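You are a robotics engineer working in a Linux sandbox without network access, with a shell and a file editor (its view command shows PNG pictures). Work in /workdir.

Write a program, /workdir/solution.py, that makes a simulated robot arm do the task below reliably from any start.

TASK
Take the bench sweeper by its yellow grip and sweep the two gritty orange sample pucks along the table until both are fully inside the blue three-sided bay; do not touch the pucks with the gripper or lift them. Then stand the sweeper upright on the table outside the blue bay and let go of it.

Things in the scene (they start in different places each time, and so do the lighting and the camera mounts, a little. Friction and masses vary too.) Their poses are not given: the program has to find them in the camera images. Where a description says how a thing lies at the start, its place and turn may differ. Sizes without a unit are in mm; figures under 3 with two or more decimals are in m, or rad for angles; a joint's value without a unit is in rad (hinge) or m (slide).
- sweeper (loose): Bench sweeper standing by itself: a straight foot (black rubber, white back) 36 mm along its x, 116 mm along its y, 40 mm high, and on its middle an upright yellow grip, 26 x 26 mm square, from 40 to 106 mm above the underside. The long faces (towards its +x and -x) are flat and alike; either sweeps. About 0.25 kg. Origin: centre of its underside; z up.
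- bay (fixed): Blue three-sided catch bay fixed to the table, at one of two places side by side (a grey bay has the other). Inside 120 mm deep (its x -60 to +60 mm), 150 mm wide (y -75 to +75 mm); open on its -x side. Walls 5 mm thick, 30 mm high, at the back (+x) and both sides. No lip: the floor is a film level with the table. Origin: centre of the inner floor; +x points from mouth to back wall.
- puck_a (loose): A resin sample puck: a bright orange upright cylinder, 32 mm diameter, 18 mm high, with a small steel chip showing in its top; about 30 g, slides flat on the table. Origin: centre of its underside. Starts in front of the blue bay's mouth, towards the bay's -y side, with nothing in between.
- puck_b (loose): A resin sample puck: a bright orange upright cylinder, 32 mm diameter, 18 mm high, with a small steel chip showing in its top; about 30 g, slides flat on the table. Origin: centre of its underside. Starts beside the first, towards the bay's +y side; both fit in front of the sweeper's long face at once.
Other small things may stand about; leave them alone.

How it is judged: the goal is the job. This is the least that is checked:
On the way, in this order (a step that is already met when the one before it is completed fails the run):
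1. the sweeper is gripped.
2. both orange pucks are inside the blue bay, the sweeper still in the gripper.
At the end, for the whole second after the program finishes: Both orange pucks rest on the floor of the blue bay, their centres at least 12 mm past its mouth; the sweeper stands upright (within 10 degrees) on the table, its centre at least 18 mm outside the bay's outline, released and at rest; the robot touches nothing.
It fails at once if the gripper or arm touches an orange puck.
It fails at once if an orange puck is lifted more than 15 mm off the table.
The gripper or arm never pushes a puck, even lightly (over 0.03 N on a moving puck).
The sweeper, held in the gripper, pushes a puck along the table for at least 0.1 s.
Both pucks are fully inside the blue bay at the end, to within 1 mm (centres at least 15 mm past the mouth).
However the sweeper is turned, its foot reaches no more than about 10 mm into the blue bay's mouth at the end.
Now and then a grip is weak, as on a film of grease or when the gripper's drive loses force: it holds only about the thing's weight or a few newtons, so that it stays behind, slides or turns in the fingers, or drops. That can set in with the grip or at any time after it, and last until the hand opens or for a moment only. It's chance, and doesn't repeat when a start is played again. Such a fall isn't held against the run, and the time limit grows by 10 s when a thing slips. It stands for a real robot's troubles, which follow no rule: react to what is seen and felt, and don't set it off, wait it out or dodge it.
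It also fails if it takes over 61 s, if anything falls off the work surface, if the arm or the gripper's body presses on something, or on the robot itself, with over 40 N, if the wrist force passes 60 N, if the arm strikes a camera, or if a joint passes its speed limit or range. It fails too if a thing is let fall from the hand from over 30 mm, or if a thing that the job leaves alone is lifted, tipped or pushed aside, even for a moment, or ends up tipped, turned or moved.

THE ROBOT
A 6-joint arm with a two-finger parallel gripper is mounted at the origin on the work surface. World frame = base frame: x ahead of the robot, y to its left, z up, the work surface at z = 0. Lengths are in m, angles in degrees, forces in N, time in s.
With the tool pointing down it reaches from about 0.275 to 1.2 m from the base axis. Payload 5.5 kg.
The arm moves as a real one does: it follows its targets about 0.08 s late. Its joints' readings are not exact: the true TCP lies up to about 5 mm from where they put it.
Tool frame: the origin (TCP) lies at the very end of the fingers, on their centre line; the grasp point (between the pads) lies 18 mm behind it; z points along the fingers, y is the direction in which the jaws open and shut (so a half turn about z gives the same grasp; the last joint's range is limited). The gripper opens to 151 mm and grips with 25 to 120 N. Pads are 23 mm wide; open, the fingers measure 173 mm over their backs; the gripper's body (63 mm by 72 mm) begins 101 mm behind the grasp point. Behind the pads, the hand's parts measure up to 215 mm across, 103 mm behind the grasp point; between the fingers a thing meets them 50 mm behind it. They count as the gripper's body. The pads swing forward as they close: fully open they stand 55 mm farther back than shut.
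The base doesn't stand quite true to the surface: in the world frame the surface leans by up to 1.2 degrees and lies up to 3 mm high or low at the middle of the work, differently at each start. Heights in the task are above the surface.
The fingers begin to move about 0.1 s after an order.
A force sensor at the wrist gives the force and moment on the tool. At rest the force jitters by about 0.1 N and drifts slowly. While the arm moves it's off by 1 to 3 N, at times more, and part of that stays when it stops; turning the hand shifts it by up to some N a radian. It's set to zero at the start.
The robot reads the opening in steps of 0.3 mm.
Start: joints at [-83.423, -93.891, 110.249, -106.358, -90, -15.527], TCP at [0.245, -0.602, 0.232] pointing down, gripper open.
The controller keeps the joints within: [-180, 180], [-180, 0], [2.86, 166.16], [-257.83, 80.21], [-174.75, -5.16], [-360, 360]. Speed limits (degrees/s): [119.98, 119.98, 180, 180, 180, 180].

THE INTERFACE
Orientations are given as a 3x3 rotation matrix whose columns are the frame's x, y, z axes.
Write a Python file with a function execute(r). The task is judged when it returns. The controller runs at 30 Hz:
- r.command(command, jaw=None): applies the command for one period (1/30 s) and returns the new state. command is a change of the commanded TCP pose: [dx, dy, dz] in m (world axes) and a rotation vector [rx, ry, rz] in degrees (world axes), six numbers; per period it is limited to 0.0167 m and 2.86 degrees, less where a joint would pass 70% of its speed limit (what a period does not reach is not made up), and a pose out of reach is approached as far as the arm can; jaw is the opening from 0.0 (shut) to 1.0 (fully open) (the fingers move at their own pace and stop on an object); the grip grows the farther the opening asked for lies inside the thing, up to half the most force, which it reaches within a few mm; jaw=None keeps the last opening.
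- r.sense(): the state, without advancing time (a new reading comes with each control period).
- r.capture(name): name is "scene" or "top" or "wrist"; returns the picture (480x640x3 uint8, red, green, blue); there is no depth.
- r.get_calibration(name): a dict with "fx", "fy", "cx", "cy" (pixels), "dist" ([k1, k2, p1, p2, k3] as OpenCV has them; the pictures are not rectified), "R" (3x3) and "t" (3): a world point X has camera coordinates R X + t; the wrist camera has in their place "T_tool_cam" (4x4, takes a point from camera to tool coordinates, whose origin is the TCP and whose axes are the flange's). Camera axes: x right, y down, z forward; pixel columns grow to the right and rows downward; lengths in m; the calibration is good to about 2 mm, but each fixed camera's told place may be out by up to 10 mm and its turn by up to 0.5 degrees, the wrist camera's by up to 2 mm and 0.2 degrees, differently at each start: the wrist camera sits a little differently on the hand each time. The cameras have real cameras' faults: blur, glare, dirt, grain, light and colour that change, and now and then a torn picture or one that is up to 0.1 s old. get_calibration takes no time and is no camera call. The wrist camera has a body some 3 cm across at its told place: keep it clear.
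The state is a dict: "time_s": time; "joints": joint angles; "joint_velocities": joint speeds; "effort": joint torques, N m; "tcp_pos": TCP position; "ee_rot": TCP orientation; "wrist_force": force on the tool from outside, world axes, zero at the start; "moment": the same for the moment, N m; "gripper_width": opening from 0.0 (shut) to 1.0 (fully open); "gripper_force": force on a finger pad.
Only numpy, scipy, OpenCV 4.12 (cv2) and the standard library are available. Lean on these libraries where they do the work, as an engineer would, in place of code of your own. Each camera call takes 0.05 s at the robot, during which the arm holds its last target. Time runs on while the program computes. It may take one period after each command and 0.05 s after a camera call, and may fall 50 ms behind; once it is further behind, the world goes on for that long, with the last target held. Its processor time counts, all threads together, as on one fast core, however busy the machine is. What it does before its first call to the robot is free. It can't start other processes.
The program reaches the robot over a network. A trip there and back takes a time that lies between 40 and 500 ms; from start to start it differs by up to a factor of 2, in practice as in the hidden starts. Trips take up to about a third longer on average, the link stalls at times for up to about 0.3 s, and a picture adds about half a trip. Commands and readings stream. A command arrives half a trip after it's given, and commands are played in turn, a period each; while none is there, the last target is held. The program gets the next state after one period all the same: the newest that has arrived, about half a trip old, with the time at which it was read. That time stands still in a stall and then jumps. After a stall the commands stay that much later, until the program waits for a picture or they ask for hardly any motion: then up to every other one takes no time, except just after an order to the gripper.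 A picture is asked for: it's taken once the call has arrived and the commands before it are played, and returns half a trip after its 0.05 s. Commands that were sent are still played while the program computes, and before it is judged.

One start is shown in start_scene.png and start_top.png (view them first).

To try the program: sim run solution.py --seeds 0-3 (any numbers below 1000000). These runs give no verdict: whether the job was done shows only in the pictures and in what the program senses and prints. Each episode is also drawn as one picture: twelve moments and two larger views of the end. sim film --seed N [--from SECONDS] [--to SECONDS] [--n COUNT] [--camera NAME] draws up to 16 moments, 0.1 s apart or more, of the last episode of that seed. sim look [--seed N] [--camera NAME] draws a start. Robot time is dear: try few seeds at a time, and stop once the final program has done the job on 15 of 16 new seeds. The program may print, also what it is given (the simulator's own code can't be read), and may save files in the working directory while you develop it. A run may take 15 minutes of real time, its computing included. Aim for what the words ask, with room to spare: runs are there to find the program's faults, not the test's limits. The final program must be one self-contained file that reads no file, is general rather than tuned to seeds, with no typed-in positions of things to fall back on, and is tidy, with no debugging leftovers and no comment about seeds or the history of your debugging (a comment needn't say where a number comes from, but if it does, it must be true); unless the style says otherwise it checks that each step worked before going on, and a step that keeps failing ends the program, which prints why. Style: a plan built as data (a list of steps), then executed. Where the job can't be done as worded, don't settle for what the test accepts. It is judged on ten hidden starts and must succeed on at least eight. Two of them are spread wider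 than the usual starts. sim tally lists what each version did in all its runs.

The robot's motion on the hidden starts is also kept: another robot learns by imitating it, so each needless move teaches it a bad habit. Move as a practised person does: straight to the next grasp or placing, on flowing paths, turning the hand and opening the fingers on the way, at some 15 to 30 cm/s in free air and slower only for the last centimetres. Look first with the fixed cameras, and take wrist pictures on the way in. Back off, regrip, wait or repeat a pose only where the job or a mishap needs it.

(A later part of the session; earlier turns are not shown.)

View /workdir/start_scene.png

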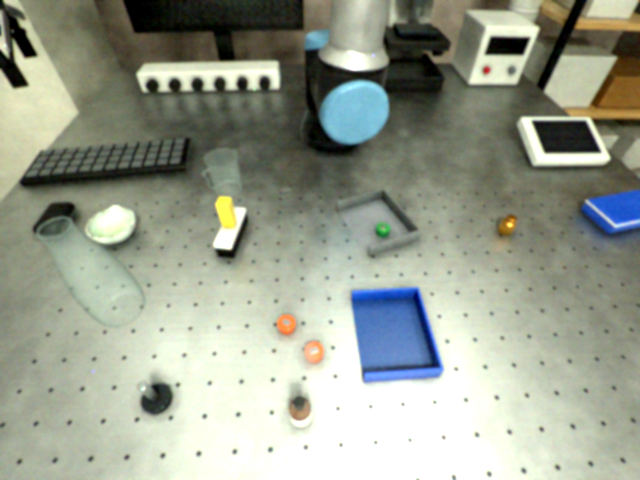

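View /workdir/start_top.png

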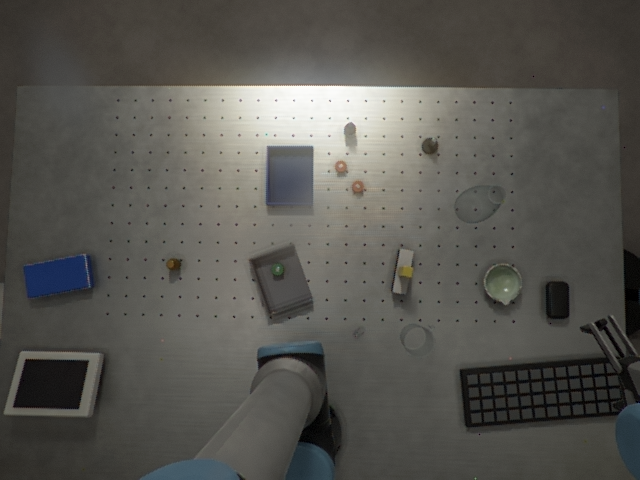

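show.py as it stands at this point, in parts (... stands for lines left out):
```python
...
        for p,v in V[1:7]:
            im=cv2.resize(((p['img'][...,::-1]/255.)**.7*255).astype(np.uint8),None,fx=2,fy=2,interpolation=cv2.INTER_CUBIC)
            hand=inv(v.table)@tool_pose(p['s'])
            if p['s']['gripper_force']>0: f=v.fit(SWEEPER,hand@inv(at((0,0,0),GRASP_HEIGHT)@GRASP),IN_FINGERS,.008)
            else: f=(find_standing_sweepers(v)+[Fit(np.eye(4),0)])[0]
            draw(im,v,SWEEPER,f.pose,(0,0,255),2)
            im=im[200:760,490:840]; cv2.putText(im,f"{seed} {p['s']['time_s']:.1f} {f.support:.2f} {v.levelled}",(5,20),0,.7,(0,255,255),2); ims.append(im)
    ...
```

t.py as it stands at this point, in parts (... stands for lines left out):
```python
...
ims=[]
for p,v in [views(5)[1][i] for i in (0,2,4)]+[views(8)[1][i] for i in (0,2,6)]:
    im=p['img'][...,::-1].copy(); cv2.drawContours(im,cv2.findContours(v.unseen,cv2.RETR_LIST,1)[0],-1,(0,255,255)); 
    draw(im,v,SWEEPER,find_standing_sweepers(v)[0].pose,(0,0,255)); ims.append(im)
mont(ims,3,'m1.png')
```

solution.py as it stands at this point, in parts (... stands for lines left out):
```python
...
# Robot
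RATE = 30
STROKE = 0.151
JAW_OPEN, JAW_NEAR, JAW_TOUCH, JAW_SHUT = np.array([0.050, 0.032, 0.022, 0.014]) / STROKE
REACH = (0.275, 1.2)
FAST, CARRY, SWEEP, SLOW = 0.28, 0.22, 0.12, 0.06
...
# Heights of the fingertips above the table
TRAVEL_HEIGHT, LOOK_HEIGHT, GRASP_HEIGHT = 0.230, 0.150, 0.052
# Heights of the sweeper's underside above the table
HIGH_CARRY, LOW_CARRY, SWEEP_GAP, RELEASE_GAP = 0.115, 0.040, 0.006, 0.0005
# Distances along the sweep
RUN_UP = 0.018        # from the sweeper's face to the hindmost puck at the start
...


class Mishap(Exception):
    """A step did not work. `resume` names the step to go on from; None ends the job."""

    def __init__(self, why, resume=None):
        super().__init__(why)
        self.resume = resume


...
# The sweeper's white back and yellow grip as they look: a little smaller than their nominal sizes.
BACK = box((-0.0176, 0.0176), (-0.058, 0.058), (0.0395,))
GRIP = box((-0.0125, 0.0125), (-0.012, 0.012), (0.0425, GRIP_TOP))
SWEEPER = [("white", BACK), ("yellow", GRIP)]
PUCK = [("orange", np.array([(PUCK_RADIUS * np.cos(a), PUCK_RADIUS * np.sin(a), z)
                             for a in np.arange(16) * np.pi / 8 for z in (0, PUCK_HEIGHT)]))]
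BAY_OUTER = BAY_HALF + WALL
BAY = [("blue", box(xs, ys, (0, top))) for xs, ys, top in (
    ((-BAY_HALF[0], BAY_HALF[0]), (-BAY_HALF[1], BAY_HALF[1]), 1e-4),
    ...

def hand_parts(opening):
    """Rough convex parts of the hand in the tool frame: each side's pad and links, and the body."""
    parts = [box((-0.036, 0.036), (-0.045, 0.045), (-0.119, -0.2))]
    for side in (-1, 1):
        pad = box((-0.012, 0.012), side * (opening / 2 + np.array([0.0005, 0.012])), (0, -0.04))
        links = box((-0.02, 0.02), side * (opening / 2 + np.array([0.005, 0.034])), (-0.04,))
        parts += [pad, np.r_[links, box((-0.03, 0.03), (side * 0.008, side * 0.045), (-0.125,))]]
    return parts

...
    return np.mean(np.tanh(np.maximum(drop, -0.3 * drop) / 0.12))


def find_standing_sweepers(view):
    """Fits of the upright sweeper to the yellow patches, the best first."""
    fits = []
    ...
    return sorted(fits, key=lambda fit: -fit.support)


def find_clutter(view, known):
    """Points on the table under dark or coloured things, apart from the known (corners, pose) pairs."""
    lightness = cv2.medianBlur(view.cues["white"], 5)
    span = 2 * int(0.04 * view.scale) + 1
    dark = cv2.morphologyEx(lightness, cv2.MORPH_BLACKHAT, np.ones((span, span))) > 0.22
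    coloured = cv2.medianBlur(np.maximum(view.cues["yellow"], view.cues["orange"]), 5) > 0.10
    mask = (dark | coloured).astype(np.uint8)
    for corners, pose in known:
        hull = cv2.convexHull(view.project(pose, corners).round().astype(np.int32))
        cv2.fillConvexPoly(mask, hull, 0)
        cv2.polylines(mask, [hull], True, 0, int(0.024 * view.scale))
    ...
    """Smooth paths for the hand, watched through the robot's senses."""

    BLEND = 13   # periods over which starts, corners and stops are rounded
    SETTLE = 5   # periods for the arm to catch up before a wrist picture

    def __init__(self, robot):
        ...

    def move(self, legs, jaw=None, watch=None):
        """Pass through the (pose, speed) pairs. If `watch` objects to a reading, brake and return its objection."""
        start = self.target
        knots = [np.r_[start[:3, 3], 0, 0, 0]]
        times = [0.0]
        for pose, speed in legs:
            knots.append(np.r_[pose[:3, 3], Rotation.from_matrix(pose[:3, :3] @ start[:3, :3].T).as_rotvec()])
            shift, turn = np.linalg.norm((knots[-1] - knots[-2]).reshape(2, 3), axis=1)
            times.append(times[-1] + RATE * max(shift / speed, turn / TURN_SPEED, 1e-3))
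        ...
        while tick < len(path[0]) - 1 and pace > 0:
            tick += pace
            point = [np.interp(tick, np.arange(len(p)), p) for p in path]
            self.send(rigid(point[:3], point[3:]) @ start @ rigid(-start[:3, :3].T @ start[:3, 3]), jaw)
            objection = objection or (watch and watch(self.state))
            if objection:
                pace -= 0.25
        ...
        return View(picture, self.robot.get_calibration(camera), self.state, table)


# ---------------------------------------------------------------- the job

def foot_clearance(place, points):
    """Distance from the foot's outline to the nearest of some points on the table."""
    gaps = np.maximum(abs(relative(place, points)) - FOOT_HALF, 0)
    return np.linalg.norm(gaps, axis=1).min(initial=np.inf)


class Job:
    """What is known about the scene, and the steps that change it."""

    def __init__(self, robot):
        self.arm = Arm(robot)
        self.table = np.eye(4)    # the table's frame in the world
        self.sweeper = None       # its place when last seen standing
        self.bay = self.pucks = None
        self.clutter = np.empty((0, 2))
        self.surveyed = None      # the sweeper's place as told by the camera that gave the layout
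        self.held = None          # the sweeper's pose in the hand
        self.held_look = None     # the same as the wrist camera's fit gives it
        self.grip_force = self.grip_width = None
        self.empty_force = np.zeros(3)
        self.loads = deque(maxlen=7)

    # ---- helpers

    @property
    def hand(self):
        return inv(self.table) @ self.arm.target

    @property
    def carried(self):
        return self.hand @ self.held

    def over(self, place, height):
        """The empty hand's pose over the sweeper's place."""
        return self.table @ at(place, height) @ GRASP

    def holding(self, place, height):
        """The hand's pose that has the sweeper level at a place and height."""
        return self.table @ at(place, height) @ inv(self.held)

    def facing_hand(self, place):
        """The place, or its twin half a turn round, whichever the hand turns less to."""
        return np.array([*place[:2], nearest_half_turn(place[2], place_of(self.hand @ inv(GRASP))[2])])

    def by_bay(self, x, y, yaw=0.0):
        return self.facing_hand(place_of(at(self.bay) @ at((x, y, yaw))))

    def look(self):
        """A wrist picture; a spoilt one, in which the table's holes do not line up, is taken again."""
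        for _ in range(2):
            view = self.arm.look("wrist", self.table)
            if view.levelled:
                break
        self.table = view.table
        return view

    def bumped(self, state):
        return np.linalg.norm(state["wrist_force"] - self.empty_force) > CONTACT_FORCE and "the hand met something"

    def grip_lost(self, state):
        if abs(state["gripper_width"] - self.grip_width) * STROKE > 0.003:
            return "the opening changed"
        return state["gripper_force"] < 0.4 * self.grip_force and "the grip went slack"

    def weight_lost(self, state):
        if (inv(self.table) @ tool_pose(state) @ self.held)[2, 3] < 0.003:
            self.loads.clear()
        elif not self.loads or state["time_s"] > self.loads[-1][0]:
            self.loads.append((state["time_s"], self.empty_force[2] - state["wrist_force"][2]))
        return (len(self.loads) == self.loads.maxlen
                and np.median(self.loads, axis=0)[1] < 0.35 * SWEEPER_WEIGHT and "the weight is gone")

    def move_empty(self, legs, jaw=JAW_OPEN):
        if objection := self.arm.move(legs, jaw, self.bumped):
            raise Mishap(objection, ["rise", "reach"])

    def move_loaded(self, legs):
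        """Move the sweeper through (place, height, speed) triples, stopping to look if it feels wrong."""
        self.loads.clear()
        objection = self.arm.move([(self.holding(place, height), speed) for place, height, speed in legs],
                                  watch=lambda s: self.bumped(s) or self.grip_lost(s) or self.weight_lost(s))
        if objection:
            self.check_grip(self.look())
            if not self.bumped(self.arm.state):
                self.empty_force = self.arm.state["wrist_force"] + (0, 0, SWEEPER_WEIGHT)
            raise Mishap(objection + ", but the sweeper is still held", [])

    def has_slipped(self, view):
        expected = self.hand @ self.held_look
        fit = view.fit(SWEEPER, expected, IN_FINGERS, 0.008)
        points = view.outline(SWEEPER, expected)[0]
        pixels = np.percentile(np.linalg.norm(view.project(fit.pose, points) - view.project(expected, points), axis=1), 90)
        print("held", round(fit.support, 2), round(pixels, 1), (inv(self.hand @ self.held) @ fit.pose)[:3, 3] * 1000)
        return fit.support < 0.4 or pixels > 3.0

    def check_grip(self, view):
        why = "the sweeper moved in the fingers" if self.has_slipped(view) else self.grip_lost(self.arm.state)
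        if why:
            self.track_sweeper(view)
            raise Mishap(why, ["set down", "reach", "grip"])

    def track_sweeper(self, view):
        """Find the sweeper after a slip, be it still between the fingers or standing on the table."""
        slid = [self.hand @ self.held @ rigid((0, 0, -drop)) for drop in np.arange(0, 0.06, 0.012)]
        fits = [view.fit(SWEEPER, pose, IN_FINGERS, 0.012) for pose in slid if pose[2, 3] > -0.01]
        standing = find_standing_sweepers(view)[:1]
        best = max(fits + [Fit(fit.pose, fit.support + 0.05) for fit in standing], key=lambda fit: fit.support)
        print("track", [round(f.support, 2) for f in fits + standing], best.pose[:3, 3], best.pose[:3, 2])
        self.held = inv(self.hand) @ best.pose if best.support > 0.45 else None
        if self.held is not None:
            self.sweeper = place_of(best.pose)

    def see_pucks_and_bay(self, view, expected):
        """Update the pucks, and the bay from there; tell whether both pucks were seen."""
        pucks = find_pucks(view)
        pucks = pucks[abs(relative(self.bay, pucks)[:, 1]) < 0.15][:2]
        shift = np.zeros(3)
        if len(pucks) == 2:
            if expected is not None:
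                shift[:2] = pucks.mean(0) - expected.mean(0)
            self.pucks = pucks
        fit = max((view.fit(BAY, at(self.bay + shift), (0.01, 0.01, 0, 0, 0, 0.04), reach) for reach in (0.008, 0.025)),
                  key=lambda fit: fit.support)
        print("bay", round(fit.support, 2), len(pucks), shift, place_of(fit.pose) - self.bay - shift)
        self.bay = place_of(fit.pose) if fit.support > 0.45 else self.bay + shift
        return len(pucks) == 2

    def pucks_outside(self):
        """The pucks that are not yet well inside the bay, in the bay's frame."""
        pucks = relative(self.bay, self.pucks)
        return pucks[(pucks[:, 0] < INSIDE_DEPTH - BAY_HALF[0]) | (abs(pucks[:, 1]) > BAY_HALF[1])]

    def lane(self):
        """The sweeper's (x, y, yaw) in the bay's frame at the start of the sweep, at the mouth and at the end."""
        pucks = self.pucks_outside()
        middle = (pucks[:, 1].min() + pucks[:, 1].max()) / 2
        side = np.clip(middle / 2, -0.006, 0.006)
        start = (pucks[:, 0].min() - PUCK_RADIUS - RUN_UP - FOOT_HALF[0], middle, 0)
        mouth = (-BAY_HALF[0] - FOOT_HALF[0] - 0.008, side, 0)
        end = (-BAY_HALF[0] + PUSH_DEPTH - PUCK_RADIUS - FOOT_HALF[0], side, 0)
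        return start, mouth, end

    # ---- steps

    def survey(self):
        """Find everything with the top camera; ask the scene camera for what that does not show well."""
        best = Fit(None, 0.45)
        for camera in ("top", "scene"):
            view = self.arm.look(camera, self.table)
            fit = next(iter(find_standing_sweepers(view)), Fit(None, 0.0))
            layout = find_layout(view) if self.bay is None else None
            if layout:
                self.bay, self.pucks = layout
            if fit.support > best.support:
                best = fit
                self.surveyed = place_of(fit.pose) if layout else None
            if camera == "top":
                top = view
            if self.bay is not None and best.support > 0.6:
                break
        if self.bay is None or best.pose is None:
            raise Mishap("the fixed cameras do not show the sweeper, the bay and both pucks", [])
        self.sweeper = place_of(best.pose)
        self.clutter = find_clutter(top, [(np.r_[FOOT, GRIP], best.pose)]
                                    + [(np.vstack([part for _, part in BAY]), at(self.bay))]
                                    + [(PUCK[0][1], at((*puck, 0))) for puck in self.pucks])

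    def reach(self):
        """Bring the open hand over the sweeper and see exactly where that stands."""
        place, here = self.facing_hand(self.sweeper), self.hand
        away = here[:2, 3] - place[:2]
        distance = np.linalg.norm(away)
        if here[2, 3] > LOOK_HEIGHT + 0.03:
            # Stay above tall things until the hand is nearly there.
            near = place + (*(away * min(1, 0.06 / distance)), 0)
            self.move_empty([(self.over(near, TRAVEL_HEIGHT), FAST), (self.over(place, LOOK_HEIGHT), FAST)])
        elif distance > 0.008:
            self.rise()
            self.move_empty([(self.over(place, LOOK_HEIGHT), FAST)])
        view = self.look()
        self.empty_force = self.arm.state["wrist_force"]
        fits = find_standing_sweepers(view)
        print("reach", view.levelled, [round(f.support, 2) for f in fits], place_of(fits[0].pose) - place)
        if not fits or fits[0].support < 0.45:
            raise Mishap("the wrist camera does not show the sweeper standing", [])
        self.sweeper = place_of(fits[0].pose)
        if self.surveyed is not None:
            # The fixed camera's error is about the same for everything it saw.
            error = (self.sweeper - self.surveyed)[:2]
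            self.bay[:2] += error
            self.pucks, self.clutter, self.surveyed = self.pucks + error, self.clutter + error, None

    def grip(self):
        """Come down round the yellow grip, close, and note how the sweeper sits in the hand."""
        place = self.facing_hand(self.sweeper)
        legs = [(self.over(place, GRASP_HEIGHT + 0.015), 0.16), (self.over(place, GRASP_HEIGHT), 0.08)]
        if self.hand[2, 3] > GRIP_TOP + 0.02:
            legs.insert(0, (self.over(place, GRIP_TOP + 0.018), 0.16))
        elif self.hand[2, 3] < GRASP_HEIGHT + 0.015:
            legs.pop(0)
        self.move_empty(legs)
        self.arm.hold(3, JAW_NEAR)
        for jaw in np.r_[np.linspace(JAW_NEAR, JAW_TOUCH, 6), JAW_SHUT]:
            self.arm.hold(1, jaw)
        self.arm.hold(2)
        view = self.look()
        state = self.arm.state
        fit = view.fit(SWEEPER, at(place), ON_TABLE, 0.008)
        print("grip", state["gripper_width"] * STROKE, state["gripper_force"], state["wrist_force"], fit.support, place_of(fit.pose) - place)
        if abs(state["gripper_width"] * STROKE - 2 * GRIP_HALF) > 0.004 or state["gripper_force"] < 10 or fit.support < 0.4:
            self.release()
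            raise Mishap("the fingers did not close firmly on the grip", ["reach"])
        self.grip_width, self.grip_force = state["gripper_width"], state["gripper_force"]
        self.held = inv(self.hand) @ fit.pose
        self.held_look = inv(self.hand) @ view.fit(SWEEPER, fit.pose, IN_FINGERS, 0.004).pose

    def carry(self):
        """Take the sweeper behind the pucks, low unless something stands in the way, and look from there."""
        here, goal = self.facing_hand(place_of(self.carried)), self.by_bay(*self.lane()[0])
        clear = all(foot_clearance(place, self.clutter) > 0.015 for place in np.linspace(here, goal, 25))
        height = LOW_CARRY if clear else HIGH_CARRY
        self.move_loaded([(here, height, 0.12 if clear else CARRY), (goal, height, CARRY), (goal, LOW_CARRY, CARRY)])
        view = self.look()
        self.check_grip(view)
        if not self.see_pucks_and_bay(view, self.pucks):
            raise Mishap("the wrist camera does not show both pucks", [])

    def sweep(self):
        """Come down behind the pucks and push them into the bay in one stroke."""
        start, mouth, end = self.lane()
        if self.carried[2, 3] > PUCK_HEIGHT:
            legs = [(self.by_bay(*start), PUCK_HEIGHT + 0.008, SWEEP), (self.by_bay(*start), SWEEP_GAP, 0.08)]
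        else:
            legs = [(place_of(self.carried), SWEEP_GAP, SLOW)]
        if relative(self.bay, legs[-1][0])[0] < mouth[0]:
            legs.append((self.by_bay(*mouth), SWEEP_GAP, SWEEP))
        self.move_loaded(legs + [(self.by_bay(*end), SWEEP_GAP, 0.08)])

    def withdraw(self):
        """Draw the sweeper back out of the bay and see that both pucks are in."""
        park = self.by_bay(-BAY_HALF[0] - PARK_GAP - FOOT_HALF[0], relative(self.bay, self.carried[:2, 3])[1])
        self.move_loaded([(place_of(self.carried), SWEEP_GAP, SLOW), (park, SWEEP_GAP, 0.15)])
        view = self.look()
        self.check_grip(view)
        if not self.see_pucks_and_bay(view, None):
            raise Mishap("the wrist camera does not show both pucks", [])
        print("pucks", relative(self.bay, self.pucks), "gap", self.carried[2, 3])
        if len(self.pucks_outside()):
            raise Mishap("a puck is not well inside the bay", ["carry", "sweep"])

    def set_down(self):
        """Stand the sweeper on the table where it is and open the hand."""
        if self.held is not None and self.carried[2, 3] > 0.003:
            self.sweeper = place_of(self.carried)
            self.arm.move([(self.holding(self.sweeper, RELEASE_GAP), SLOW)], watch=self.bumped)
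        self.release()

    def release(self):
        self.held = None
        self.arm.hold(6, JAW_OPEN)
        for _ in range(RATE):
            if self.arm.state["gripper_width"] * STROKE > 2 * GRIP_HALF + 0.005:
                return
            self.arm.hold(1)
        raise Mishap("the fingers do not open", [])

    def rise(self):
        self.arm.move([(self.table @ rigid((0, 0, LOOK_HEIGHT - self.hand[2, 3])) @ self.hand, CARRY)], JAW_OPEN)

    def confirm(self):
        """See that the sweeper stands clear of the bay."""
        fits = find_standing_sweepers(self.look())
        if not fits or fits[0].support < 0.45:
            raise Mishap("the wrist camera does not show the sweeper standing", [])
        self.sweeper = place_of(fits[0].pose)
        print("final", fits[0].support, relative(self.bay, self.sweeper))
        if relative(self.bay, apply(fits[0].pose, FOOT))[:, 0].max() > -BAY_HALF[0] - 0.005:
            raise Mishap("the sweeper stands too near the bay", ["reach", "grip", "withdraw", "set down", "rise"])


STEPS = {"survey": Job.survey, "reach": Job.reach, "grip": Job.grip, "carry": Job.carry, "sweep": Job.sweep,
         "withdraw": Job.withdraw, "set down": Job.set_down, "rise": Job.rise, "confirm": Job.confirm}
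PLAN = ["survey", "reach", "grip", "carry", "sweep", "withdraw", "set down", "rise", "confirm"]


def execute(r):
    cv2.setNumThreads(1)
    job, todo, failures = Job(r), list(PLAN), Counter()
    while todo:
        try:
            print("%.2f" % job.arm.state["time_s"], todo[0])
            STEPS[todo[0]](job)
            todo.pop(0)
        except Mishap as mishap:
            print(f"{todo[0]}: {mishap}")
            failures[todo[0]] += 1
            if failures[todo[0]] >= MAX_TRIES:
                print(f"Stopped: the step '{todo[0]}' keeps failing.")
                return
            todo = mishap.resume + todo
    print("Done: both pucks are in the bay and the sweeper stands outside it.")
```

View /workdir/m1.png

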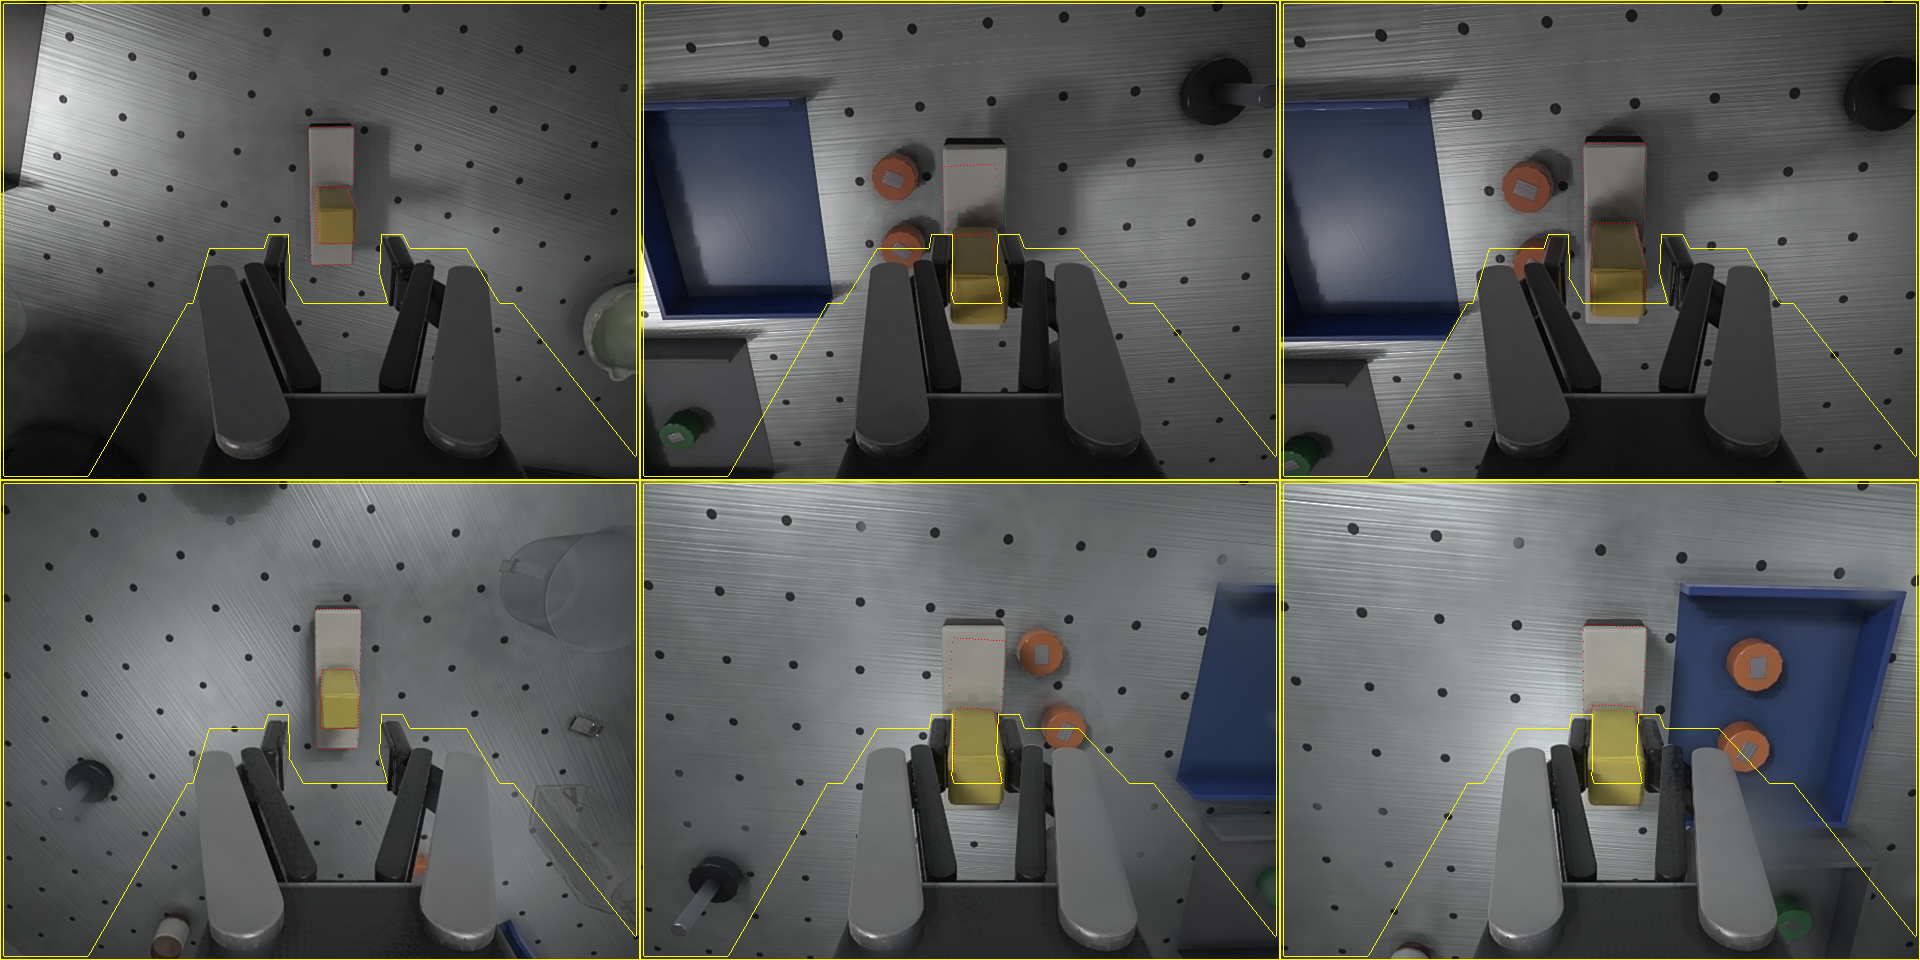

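```bash
cd /workdir; python3 - <<'E'
s=open('solution.py').read()
def rep(a,b):
    global s
    assert s.count(a)==1,(s.count(a),a); s=s.replace(a,b)
rep("(-0.036, 0.036), (-0.045, 0.045), (-0.119, -0.2))","(-0.017, 0.017), (-0.036, 0.036), (-0.13, -0.2))")
rep("np.array([0.0005, 0.012])), (0, -0.04))","np.array([0.001, 0.011])), (0, -0.035))")
rep("box((-0.02, 0.02), side * (opening / 2 + np.array([0.005, 0.034])), (-0.04,))","box((-0.014, 0.014), side * (opening / 2 + np.array([0.004, 0.032])), (-0.044,))")
rep("box((-0.03, 0.03), (side * 0.008, side * 0.045), (-0.125,))","box((-0.014, 0.014), (side * 0.008, side * 0.034), (-0.13,))")
rep("JAW_OPEN, JAW_NEAR, JAW_TOUCH, JAW_SHUT = np.array([0.050, 0.032, 0.022, 0.014]) / STROKE",
"""JAW_OPEN, JAW_NEAR = 0.050 / STROKE, 0.032 / STROKE
# A grip of some 15 N a pad carries the sweeper, yet lets it give in the fingers if it is pressed on something.
JAW_SHUT, JAW_FIRMER, LEAST_GRIP = 0.0252 / STROKE, 0.0005 / STROKE, 9.0""")
rep("HIGH_CARRY, LOW_CARRY, SWEEP_GAP, RELEASE_GAP = 0.115, 0.040, 0.006, 0.0005","HIGH_CARRY, LOW_CARRY, SWEEP_GAP, RELEASE_GAP = 0.115, 0.040, 0.006, 0.0007")
rep('''    """A step did not work. `resume` names the step to go on from; None ends the job."""

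    def __init__(self, why, resume=None):
        super().__init__(why)
        self.resume = resume''','''    """A step did not work. `remedy` lists the steps to take before it is tried again."""

    def __init__(self, why, remedy=()):
        super().__init__(why)
        self.remedy = list(remedy)''')
rep("SETTLE = 5 ","SETTLE = 4 ")
rep('''        start = self.target
        knots = [np.r_[start[:3, 3], 0, 0, 0]]
''','''        start = self.target[:3, :3]
        knots = [np.r_[self.target[:3, 3], 0, 0, 0]]
''')
rep("pose[:3, :3] @ start[:3, :3].T).as_rotvec()])","pose[:3, :3] @ start.T).as_rotvec()])")
rep('''            self.send(rigid(point[:3], point[3:]) @ start @ rigid(-start[:3, :3].T @ start[:3, 3]), jaw)
''','''            pose = rigid(point[:3], point[3:])
            pose[:3, :3] = pose[:3, :3] @ start
            self.send(pose, jaw)
''')
a=s.index("def find_standing_sweepers"); b=s.index("def find_clutter")
s=s[:a]+'''def find_sweeper(view, expected=None):
    """The best fit of the upright sweeper to a yellow patch, or to the place where it is expected."""
    guesses = [] if expected is None else [at(expected)]
    for place in view.spots("yellow", 0.8 * GRIP_TOP, 0.02, 3):
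        if expected is None or np.linalg.norm((place - expected)[:2]) < 0.15:
            guesses.append(max((at((*place[:2], yaw)) for yaw in np.radians(np.arange(0, 180, 6))),
                               key=lambda pose: back_contrast(view, pose)))
    best = Fit(None, 0.0)
    for guess in guesses:
        fit = view.fit(SWEEPER, guess, ON_TABLE, 0.008)
        yellow = sample(view.cues["yellow"], view.project(fit.pose, [(0, 0, z) for z in (0.08, 0.09, 0.1)])).mean()
        support = fit.support * np.clip(yellow / 0.12, 0, 1)
        if support > best.support:
            best = Fit(fit.pose, support)
    return best


'''+s[b:]
s=s[:s.index("# ---------------------------------------------------------------- the job")]
s+='''# ---------------------------------------------------------------- the job

def foot_clearance(place, points):
    """Distance from the foot's outline to the nearest of some points on the table."""
    gaps = np.maximum(abs(relative(place, points)) - FOOT_HALF, 0)
    return np.linalg.norm(gaps, axis=1).min(initial=np.inf)


class Job:
    """What is known about the scene, and the steps that change it."""

    def __init__(self, robot):
        self.arm = Arm(robot)
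        self.table = np.eye(4)     # the table's frame in the world
        self.sweeper = None        # its place when last seen standing
        self.surveyed = None       # that place as told by the camera that gave the layout
        self.bay = self.pucks = None
        self.clutter = np.empty((0, 2))
        self.held = None           # the sweeper's pose in the hand
        self.held_look = None      # that pose as a free fit in the wrist picture gives it
        self.slipped = False
        self.pucks_seen_inside = False
        self.empty_force = np.zeros(3)
        self.loads = deque(maxlen=7)

    # ---- poses

    @property
    def hand(self):
        return inv(self.table) @ self.arm.target

    @property
    def carried(self):
        return self.hand @ self.held

    def facing_hand(self, place):
        """The place, or its twin half a turn round, whichever the hand turns less to."""
        return np.array([*place[:2], nearest_half_turn(place[2], place_of(self.hand @ inv(GRASP))[2])])

    def by_bay(self, x, y):
        """The sweeper's place when it is square to the bay, at (x, y) in the bay's frame."""
        return self.facing_hand(place_of(at(self.bay) @ at((x, y, 0))))

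    def pucks_outside(self):
        """The pucks that are not yet well inside the bay, in the bay's frame."""
        pucks = relative(self.bay, self.pucks)
        return pucks[(pucks[:, 0] < INSIDE_DEPTH - BAY_HALF[0]) | (abs(pucks[:, 1]) > BAY_HALF[1])]

    def lane(self):
        """The sweeper's (x, y) in the bay's frame at the start of the sweep, at the mouth and at the end."""
        pucks = relative(self.bay, self.pucks)
        middle = pucks[:, 1].mean()
        side = np.clip(middle / 2, -0.006, 0.006)
        mouth = (-BAY_HALF[0] - FOOT_HALF[0] - 0.008, side)
        start = min(mouth, (pucks[:, 0].min() - PUCK_RADIUS - RUN_UP - FOOT_HALF[0], middle))
        return start, mouth, (-BAY_HALF[0] + PUSH_DEPTH - PUCK_RADIUS - FOOT_HALF[0], side)

    def clear_of_bay(self, pose):
        return relative(self.bay, apply(pose, FOOT))[:, 0].max() < -BAY_HALF[0] - 0.008

    # ---- feeling

    def bumped(self, state):
        return np.linalg.norm(state["wrist_force"] - self.empty_force) > CONTACT_FORCE and "the hand met something"

    def grip_lost(self, state):
        return state["gripper_force"] < LEAST_GRIP / 2 and "the grip went slack"

    def weight_lost(self, state):
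        if (inv(self.table) @ tool_pose(state) @ self.held)[2, 3] < 0.003:
            self.loads.clear()
        elif not self.loads or state["time_s"] > self.loads[-1][0]:
            self.loads.append((state["time_s"], self.empty_force[2] - state["wrist_force"][2]))
        return (len(self.loads) == self.loads.maxlen
                and np.median(self.loads, axis=0)[1] < 0.35 * SWEEPER_WEIGHT and "the weight is gone")

    # ---- looking

    def look(self):
        """A wrist picture; a spoilt one, in which the table's holes do not line up, is taken again."""
        for _ in range(2):
            view = self.arm.look("wrist", self.table)
            if view.levelled:
                break
        self.table = view.table
        return view

    def see_slip(self, view):
        """Tell whether the sweeper has moved in the fingers or is held weakly; if so, find where it is now."""
        expected = self.hand @ self.held_look
        fit = view.fit(HELD, expected, IN_FINGERS, 0.008)
        points = view.outline(HELD, expected)[0]
        pixels = np.linalg.norm(view.project(fit.pose, points) - view.project(expected, points), axis=1)
        print("held", round(fit.support, 2), round(np.percentile(pixels, 90), 1), (inv(expected) @ fit.pose)[:3, 3] * 1000, round(self.arm.state["gripper_force"], 1))
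        if fit.support > 0.4 and np.percentile(pixels, 90) < 3.5 and not self.grip_lost(self.arm.state):
            return False

        self.slipped = True
        standing = find_sweeper(view, place_of(expected))
        hanging = max([fit] + [view.fit(HELD, expected @ rigid((0, 0, -drop)), IN_FINGERS, 0.01)
                               for drop in np.arange(0.01, min(0.06, expected[2, 3] + 0.01), 0.01)],
                      key=lambda fit: fit.support)
        print("track", standing.support, standing.pose is not None and place_of(standing.pose), hanging.support, hanging.pose[:3, 3], hanging.pose[:3, 2])
        if hanging.support > max(0.5, standing.support) and self.arm.state["gripper_force"] > 0:
            pose = hanging.pose @ inv(self.held_look) @ self.held
            self.sweeper, self.held = place_of(pose), inv(self.hand) @ pose
        else:
            self.sweeper, self.held = place_of(standing.pose if standing.support > 0.5 else expected), None
        return True

    def see_pucks_and_bay(self, view):
        """Correct the pucks and the bay; tell how many pucks were seen."""
        found = find_pucks(view)
        x, y = relative(self.bay, found).T
        found = found[(abs(y) < 0.11) & (x < BAY_OUTER[0])][:2]
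        seen, known = optimize.linear_sum_assignment(((found[:, None] - self.pucks) ** 2).sum(2))
        fits = [view.fit(BAY, at(self.bay), (0.01, 0.01, 0, 0, 0, 0.04), reach) for reach in (0.008, 0.025)]
        best = max(fits, key=lambda fit: fit.support)
        print("bay", [round(f.support, 2) for f in fits], place_of(best.pose) - self.bay, (found[seen] - self.pucks[known]).ravel())
        if best.support > 0.45:
            self.pucks = apply(best.pose @ inv(at(self.bay)), np.c_[self.pucks, (0, 0)])[:, :2]
            self.bay = place_of(best.pose)
        self.pucks[known] = found[seen]
        return len(seen)

    # ---- moving

    def move_empty(self, legs):
        """Move the open hand through (sweeper's place, height of the fingertips, speed) triples."""
        poses = [(self.table @ at(place, height) @ GRASP, speed) for place, height, speed in legs]
        if objection := self.arm.move(poses, JAW_OPEN, self.bumped):
            raise Mishap(objection, ["rise", "reach"])

    def holding(self, legs):
        """The hand's poses and speeds for (sweeper's place, height of its underside, speed) triples."""
        return [(self.table @ at(place, height) @ inv(self.held), speed) for place, height, speed in legs]

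    def move_loaded(self, legs, after_bump=()):
        """Move the sweeper, stopping to look if anything feels wrong."""
        self.loads.clear()
        objection = self.arm.move(self.holding(legs),
                                  watch=lambda s: self.bumped(s) or self.grip_lost(s) or self.weight_lost(s))
        if not objection:
            return
        if self.see_slip(self.look()):
            raise Mishap(f"{objection} and the sweeper has slipped", REGRIP)
        if self.bumped(self.arm.state):
            self.clutter = np.r_[self.clutter, [self.carried[:2, 3]]]
            raise Mishap(objection, after_bump)
        self.empty_force = self.arm.state["wrist_force"] + (0, 0, SWEEPER_WEIGHT)
        raise Mishap(f"{objection}, but the sweeper is still held")

    def release(self):
        self.held, self.slipped = None, False
        for _ in range(RATE * 2):
            self.arm.hold(1, JAW_OPEN)
            if self.arm.state["gripper_width"] > JAW_SHUT + 0.003 / STROKE:
                return
        raise Mishap("the fingers do not open")

    # ---- steps

    def survey(self):
        """Find everything with the top camera; ask the scene camera for what that does not show well."""
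        views, best, layout = [], Fit(None, 0.42), None
        for camera in ("top", "scene"):
            views.append(self.arm.look(camera, self.table))
            fit = find_sweeper(views[-1])
            same_camera = layout is None and (layout := find_layout(views[-1])) is not None
            if fit.support > best.support:
                best, self.surveyed = fit, place_of(fit.pose) if same_camera else None
            if layout and best.support > 0.55:
                break
        if layout is None or best.pose is None:
            raise Mishap("the fixed cameras do not show the sweeper, the bay and both pucks")
        (self.bay, self.pucks), self.sweeper = layout, place_of(best.pose)
        self.clutter = find_clutter(views[0], [(SWEEPER + [("black", FOOT)], best.pose), (BAY, at(self.bay))]
                                    + [(PUCK, at((*puck, 0))) for puck in self.pucks])

    def search(self):
        """Find a lost sweeper: from above with the wrist camera, or else with a fixed one."""
        for camera in ("wrist", "top", "scene"):
            fit = find_sweeper(self.arm.look(camera, self.table))
            if fit.support > 0.5:
                self.sweeper, self.surveyed = place_of(fit.pose), None
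                return
        raise Mishap("no camera shows the sweeper standing; it may have fallen over")

    def reach(self):
        """Bring the open hand over the sweeper and see exactly where that stands."""
        place, here = self.facing_hand(self.sweeper), place_of(self.hand @ inv(GRASP))
        distance = np.linalg.norm((here - place)[:2])
        if self.hand[2, 3] > LOOK_HEIGHT + 0.03:
            # Stay above tall things until the hand is nearly there.
            near = place + (here - place) * (1, 1, 0) * 0.06 / max(distance, 0.06)
            self.move_empty([(near, TRAVEL_HEIGHT, FAST), (place, LOOK_HEIGHT, FAST)])
        elif distance > 0.015 or abs(here - place)[2] > 0.3:
            self.move_empty([(here, GRIP_TOP + 0.03, CARRY), (place, LOOK_HEIGHT, CARRY)])
        fit = find_sweeper(self.look(), place)
        self.empty_force = self.arm.state["wrist_force"]
        print("reach", round(fit.support, 2), fit.pose is not None and self.facing_hand(place_of(fit.pose)) - place)
        if fit.support < 0.45:
            raise Mishap("the wrist camera does not show the sweeper standing", ["rise", "search"])
        self.sweeper = place_of(fit.pose)
        if self.surveyed is not None:
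            # The fixed camera's error is about the same for everything it saw.
            error = (self.sweeper - self.surveyed)[:2]
            self.bay[:2] += error
            self.pucks, self.clutter, self.surveyed = self.pucks + error, self.clutter + error, None

    def grip(self):
        """Come down round the yellow grip, close, and note how the sweeper sits in the hand."""
        place = self.facing_hand(self.sweeper)
        descent = [(GRIP_TOP + 0.018, 0.17), (GRASP_HEIGHT + 0.012, 0.17)]
        self.move_empty([(place, height, speed) for height, speed in descent if height < self.hand[2, 3]]
                        + [(place, GRASP_HEIGHT, 0.08)])
        self.arm.hold(3, JAW_NEAR)
        for jaw in np.linspace(JAW_NEAR, JAW_SHUT, 5):
            self.arm.hold(1, jaw)
        self.arm.hold(2)
        view = self.look()
        if self.arm.state["gripper_force"] < LEAST_GRIP:
            self.arm.hold(6, JAW_SHUT - JAW_FIRMER)
            view = self.look()
        fit = view.fit(HELD, at(place), ON_TABLE, 0.008)
        state = self.arm.state
        print("grip", state["gripper_width"] * STROKE, state["gripper_force"], state["wrist_force"], fit.support, place_of(fit.pose) - place)
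        if state["gripper_force"] < LEAST_GRIP or state["gripper_width"] > JAW_NEAR or fit.support < 0.4:
            raise Mishap("the fingers did not close firmly on the grip", ["set down", "reach"])
        self.held = inv(self.hand) @ fit.pose
        self.held_look = inv(self.hand) @ view.fit(HELD, fit.pose, IN_FINGERS, 0.008).pose

    def carry(self):
        """Take the sweeper behind the pucks, low unless something stands in the way, and look from there."""
        here, goal = place_of(self.carried), self.by_bay(*self.lane()[0])
        goal[2] = nearest_half_turn(goal[2], here[2])
        clear = all(foot_clearance(place, self.clutter) > 0.015 for place in np.linspace(here, goal, 25))
        height, lift = (LOW_CARRY, SWEEP) if clear else (HIGH_CARRY, CARRY)
        print("clear", clear)
        self.move_loaded([(here, height, lift), (goal, height, CARRY), (goal, LOW_CARRY, CARRY)])
        view = self.look()
        self.see_pucks_and_bay(view)
        if self.see_slip(view):
            raise Mishap("the sweeper has slipped", REGRIP)

    def sweep(self):
        """Come down behind the pucks and push them into the bay in one stroke."""
        if abs(relative(self.bay, self.pucks)[:, 1]).max() > BAY_HALF[1] - PUCK_RADIUS:
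            raise Mishap("a puck is not in front of the bay's mouth", ["carry"])
        start, mouth, end = self.lane()
        here = place_of(self.carried)
        x, y = relative(self.bay, here)
        if self.carried[2, 3] > PUCK_HEIGHT:
            x, legs = start[0], [(self.by_bay(*start), PUCK_HEIGHT + 0.008, SWEEP), (self.by_bay(*start), SWEEP_GAP, 0.08)]
        elif abs(y - start[1]) < 0.012 and abs(nearest_half_turn(here[2] - self.bay[2], 0)) < 0.15:
            legs = [(here, SWEEP_GAP, SLOW)]
        else:
            raise Mishap("the sweeper is no longer square behind the pucks", ["carry"])
        if x < mouth[0]:
            legs.append((self.by_bay(*mouth), SWEEP_GAP, SWEEP))
        self.move_loaded(legs + [(self.by_bay(*end), SWEEP_GAP, 0.08)], after_bump=["carry"])
        pushed = [(end[0] + FOOT_HALF[0] + PUCK_RADIUS, y, 0) for _, y in relative(self.bay, self.pucks)]
        self.pucks = apply(at(self.bay), pushed)[:, :2]

    def withdraw(self):
        """Draw the sweeper back out of the bay and see that the pucks stay in."""
        park = self.by_bay(-BAY_HALF[0] - PARK_GAP - FOOT_HALF[0], self.lane()[1][1])
        self.move_loaded([(place_of(self.carried), SWEEP_GAP, SLOW), (park, SWEEP_GAP, 0.15)])
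        view = self.look()
        seen = self.see_pucks_and_bay(view)
        slipped = self.see_slip(view)
        print("pucks", relative(self.bay, self.pucks).ravel(), "gap", self.held is not None and self.carried[2, 3])
        if len(self.pucks_outside()):
            raise Mishap("a puck is not well inside the bay", REGRIP * slipped + ["carry", "sweep"])
        self.pucks_seen_inside = seen == 2

    def set_down(self):
        """Stand the sweeper on the table, where it is if nothing lies under it, and open the hand."""
        # After a slip its height in the hand is known less well.
        gap = 0.003 if self.slipped else RELEASE_GAP
        if self.held is not None and self.carried[2, 3] > gap + 0.001:
            self.sweeper, legs = place_of(self.carried), []
            walls = apply(at(self.bay), np.vstack([np.linspace(part[0], part[-1], 12) for _, part in BAY[1:]]))[:, :2]
            margin = min(foot_clearance(self.sweeper, self.pucks) - PUCK_RADIUS,
                         foot_clearance(self.sweeper, np.r_[walls, self.clutter]))
            if self.carried[2, 3] > PUCK_HEIGHT and margin < 0.004:
                height = max(LOW_CARRY, self.hand[2, 3] - GRASP_HEIGHT)
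                legs = [(self.sweeper, height, SWEEP), (self.by_bay(*self.lane()[0]), height, SWEEP)]
                self.sweeper = legs[-1][0]
            if self.carried[2, 3] > PUCK_HEIGHT:
                legs.append((self.sweeper, 0.012, SWEEP))
            self.arm.move(self.holding(legs + [(self.sweeper, gap, SLOW)]), watch=self.bumped)
        self.release()

    def rise(self):
        """Take the open hand straight up."""
        self.arm.move([(self.table @ rigid((0, 0, LOOK_HEIGHT - self.hand[2, 3])) @ self.hand, CARRY)], JAW_OPEN)

    def confirm(self):
        """See that the sweeper stands clear of the bay and that both pucks are in it."""
        view = self.look()
        fit = find_sweeper(view, self.sweeper)
        if fit.support < 0.45:
            raise Mishap("the wrist camera does not show the sweeper standing", ["search"])
        self.sweeper = place_of(fit.pose)
        self.pucks_seen_inside |= self.see_pucks_and_bay(view) == 2
        print("final", fit.support, relative(self.bay, self.sweeper), relative(self.bay, self.pucks).ravel())
        if len(self.pucks_outside()):
            raise Mishap("a puck is not well inside the bay", PLAN[1:-1])
        if not self.clear_of_bay(fit.pose):
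            raise Mishap("the sweeper stands too near the bay", ["reach", "grip", "withdraw", "set down", "rise"])
        if not self.pucks_seen_inside:
            raise Mishap("the wrist camera does not show both pucks")


STEPS = {"survey": Job.survey, "search": Job.search, "reach": Job.reach, "grip": Job.grip, "carry": Job.carry,
         "sweep": Job.sweep, "withdraw": Job.withdraw, "set down": Job.set_down, "rise": Job.rise,
         "confirm": Job.confirm}
PLAN = ["survey", "reach", "grip", "carry", "sweep", "withdraw", "set down", "rise", "confirm"]
REGRIP = ["set down", "reach", "grip"]


def execute(r):
    cv2.setNumThreads(1)
    job, todo, failures = Job(r), list(PLAN), Counter()
    while todo:
        step = todo[0]
        try:
            print("%.2f" % job.arm.state["time_s"], step)
            STEPS[step](job)
            todo.pop(0)
        except Mishap as mishap:
            failures[step] += 1
            if failures[step] == MAX_TRIES:
                print(f"Stopped, as the step '{step}' keeps failing: {mishap}.")
                return
            print(f"{step}: {mishap}.")
            todo = mishap.remedy + todo
    print("Done: both pucks are in the bay and the sweeper stands outside it.")
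'''
rep('''    for corners, pose in known:
        hull = cv2.convexHull(view.project(pose, corners).round().astype(np.int32))''','''    for shape, pose in known:
        corners = view.project(pose, np.vstack([part for _, part in shape]))
        hull = cv2.convexHull(corners.round().astype(np.int32))''')
rep("known (corners, pose)","known (shape, pose)")
rep('''SWEEPER = [("white", BACK), ("yellow", GRIP)]
''','''SWEEPER = [("white", BACK), ("yellow", GRIP)]
# In the hand only the half of the back on the wrist camera's side shows.
HELD = [("white", np.minimum(BACK, (1, 0, 1))), ("yellow", GRIP)]
''')
open('solution.py','w').write(s)
E
sed -i 's/f=v.fit(SWEEPER,hand/f=v.fit(HELD,hand/; s/(find_standing_sweepers(v)+\[Fit(np.eye(4),0)\])\[0\]/find_sweeper(v)/' show.py
sed -i 's/find_standing_sweepers(v)\[0\].pose/find_sweeper(v).pose/' t.py; python3 t.py
cat > t2.py <<'E'
from show import *
import time
for seed in (0,1,2,3,4,5,6,7,8):
    ref=None
    for p,v in views(seed)[1]:
        hand=inv(v.table)@tool_pose(p['s']); 
        if p['s']['gripper_force']>0:
            if ref is None:
                f=v.fit(HELD,at(place_of(hand@inv(GRASP))),ON_TABLE,.008); g=v.fit(HELD,f.pose,IN_FINGERS,.008); ref=inv(hand)@g.pose
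                print(seed,'ref',round(f.support,2),round(g.support,2),(inv(f.pose)@g.pose)[:3,3]*1000)
            else:
                e=hand@ref; g=v.fit(HELD,e,IN_FINGERS,.008); P=v.outline(HELD,e)[0]
                print(seed,'   held',round(g.support,2),np.percentile(np.linalg.norm(v.project(g.pose,P)-v.project(e,P),axis=1),90).round(1),(inv(e)@g.pose)[:3,3]*1000,len(find_pucks(v)))
        else:
            ref=None; f=find_sweeper(v); tw=v.fit(SWEEPER,f.pose@at((0,0,np.pi/2)),ON_TABLE,.008)
            print(seed,'stand',round(f.support,2),'twin',round(tw.support,2),v.levelled,round(nearest_half_turn(place_of(f.pose)[2]-place_of(hand@inv(GRASP))[2],0),3))
E
python3 t2.py
```

View /workdir/m1.png

```text
0 stand 0.81 twin 0.52 True 0.01
0 ref 0.7 0.76 [ 0.629 -0.401  3.61 ]
0    held 0.78 0.8 [-0.029 -0.531 -2.18 ] 2
0    held 0.75 0.8 [-0.526 -0.508 -1.264] 2
0 stand 0.91 twin 0.45 True -0.027
1 stand 0.9 twin 0.47 True 0.003
1 ref 0.89 0.91 [-1.108 -0.305  3.023]
1    held 0.88 0.9 [-0.128 -0.068 -0.578] 2
1 stand 0.81 twin 0.56 True -0.011
1 ref 0.89 0.9 [-1.06   0.27   3.571]
1    held 0.93 0.5 [-0.44  -0.088 -1.398] 2
1    held 0.94 0.4 [0.176 0.226 0.369] 2
1 stand 1.0 twin 0.46 True 0.001
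2 stand 0.96 twin 0.5 True 0.006
2 ref 0.77 0.92 [ 0.75  -0.157  4.12 ]
2    held 0.92 0.3 [ 0.296 -0.17  -0.263] 2
2    held 0.92 0.9 [-0.824 -0.118  0.202] 2
2 stand 0.99 twin 0.54 True -0.008
3 stand 0.72 twin 0.45 True 0.002
3 ref 0.65 0.7 [-0.333 -0.565  3.543]
3    held 0.79 1.0 [ 0.464 -0.225 -0.429] 2
3    held 0.77 1.3 [ 1.091 -0.538 -1.476] 2
3 stand 0.87 twin 0.39 True 0.003
4 stand 0.96 twin 0.5 True 0.017
4 ref 0.88 0.91 [-0.205 -0.672  1.856]
4    held 0.82 2.4 [ 0.891 -0.225  0.824] 2
4 stand 0.76 twin 0.54 True -0.005
4 ref 0.93 0.91 [ 0.217 -0.677  2.831]
4    held 0.79 0.9 [ 0.094  0.016 -0.159] 2
4    held 0.92 0.4 [ 0.34   0.182 -0.228] 2
4 stand 0.98 twin 0.49 True -0.0
5 stand 0.99 twin 0.47 True 0.012
5 ref 0.94 0.93 [ 0.375 -0.113  1.712]
5    held 0.84 0.9 [-0.2   -0.968 -1.933] 2
5    held 0.85 7.4 [-0.657 -1.127 -8.328] 2
5 stand 0.87 twin 0.53 True 0.0
5 ref 0.57 0.57 [-0.144 -0.013 -0.56 ]
5    held 0.49 1.9 [-0.314 -1.704  2.263] 0
5    held 0.5 1.7 [-0.065 -1.484  2.074] 0
5    held 0.49 1.9 [ 0.076 -1.649  2.024] 0
5    held 0.49 1.9 [-0.104 -1.693  2.124] 0
6 stand 0.95 twin 0.5 True -0.001
6 ref 0.83 0.86 [-0.637  0.358  2.433]
6    held 0.8 1.5 [ 0.894 -0.328  0.188] 2
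6    held 0.87 1.7 [ 1.332 -0.255  0.376] 2
6 stand 0.98 twin 0.53 True -0.002
7 stand 0.97 twin 0.48 True 0.006
7 ref 0.98 0.95 [ 0.275 -0.833  1.765]
7    held 0.92 0.4 [-0.418  0.    -0.027] 2
7    held 0.92 0.6 [-0.396 -0.36  -1.306] 2
7 stand 0.93 twin 0.52 True 0.014
7 ref 0.8 0.85 [ 0.045 -1.026  2.163]
7    held 0.89 0.1 [-0.017 -0.037 -0.17 ] 2
7 stand 0.96 twin 0.44 True -0.001
8 stand 0.99 twin 0.44 True 0.006
8 ref 0.89 0.93 [-0.789 -0.472  2.901]
8    held 0.79 1.3 [1.211 0.443 0.385] 2
8 stand 0.91 twin 0.49 True -0.003
8 ref 0.81 0.86 [0.088 0.011 3.782]
8    held 0.76 1.4 [0.249 0.393 1.359] 2
8    held 0.81 0.8 [0.189 0.566 1.323] 2
8 stand 0.9 twin 0.53 True -0.003
```

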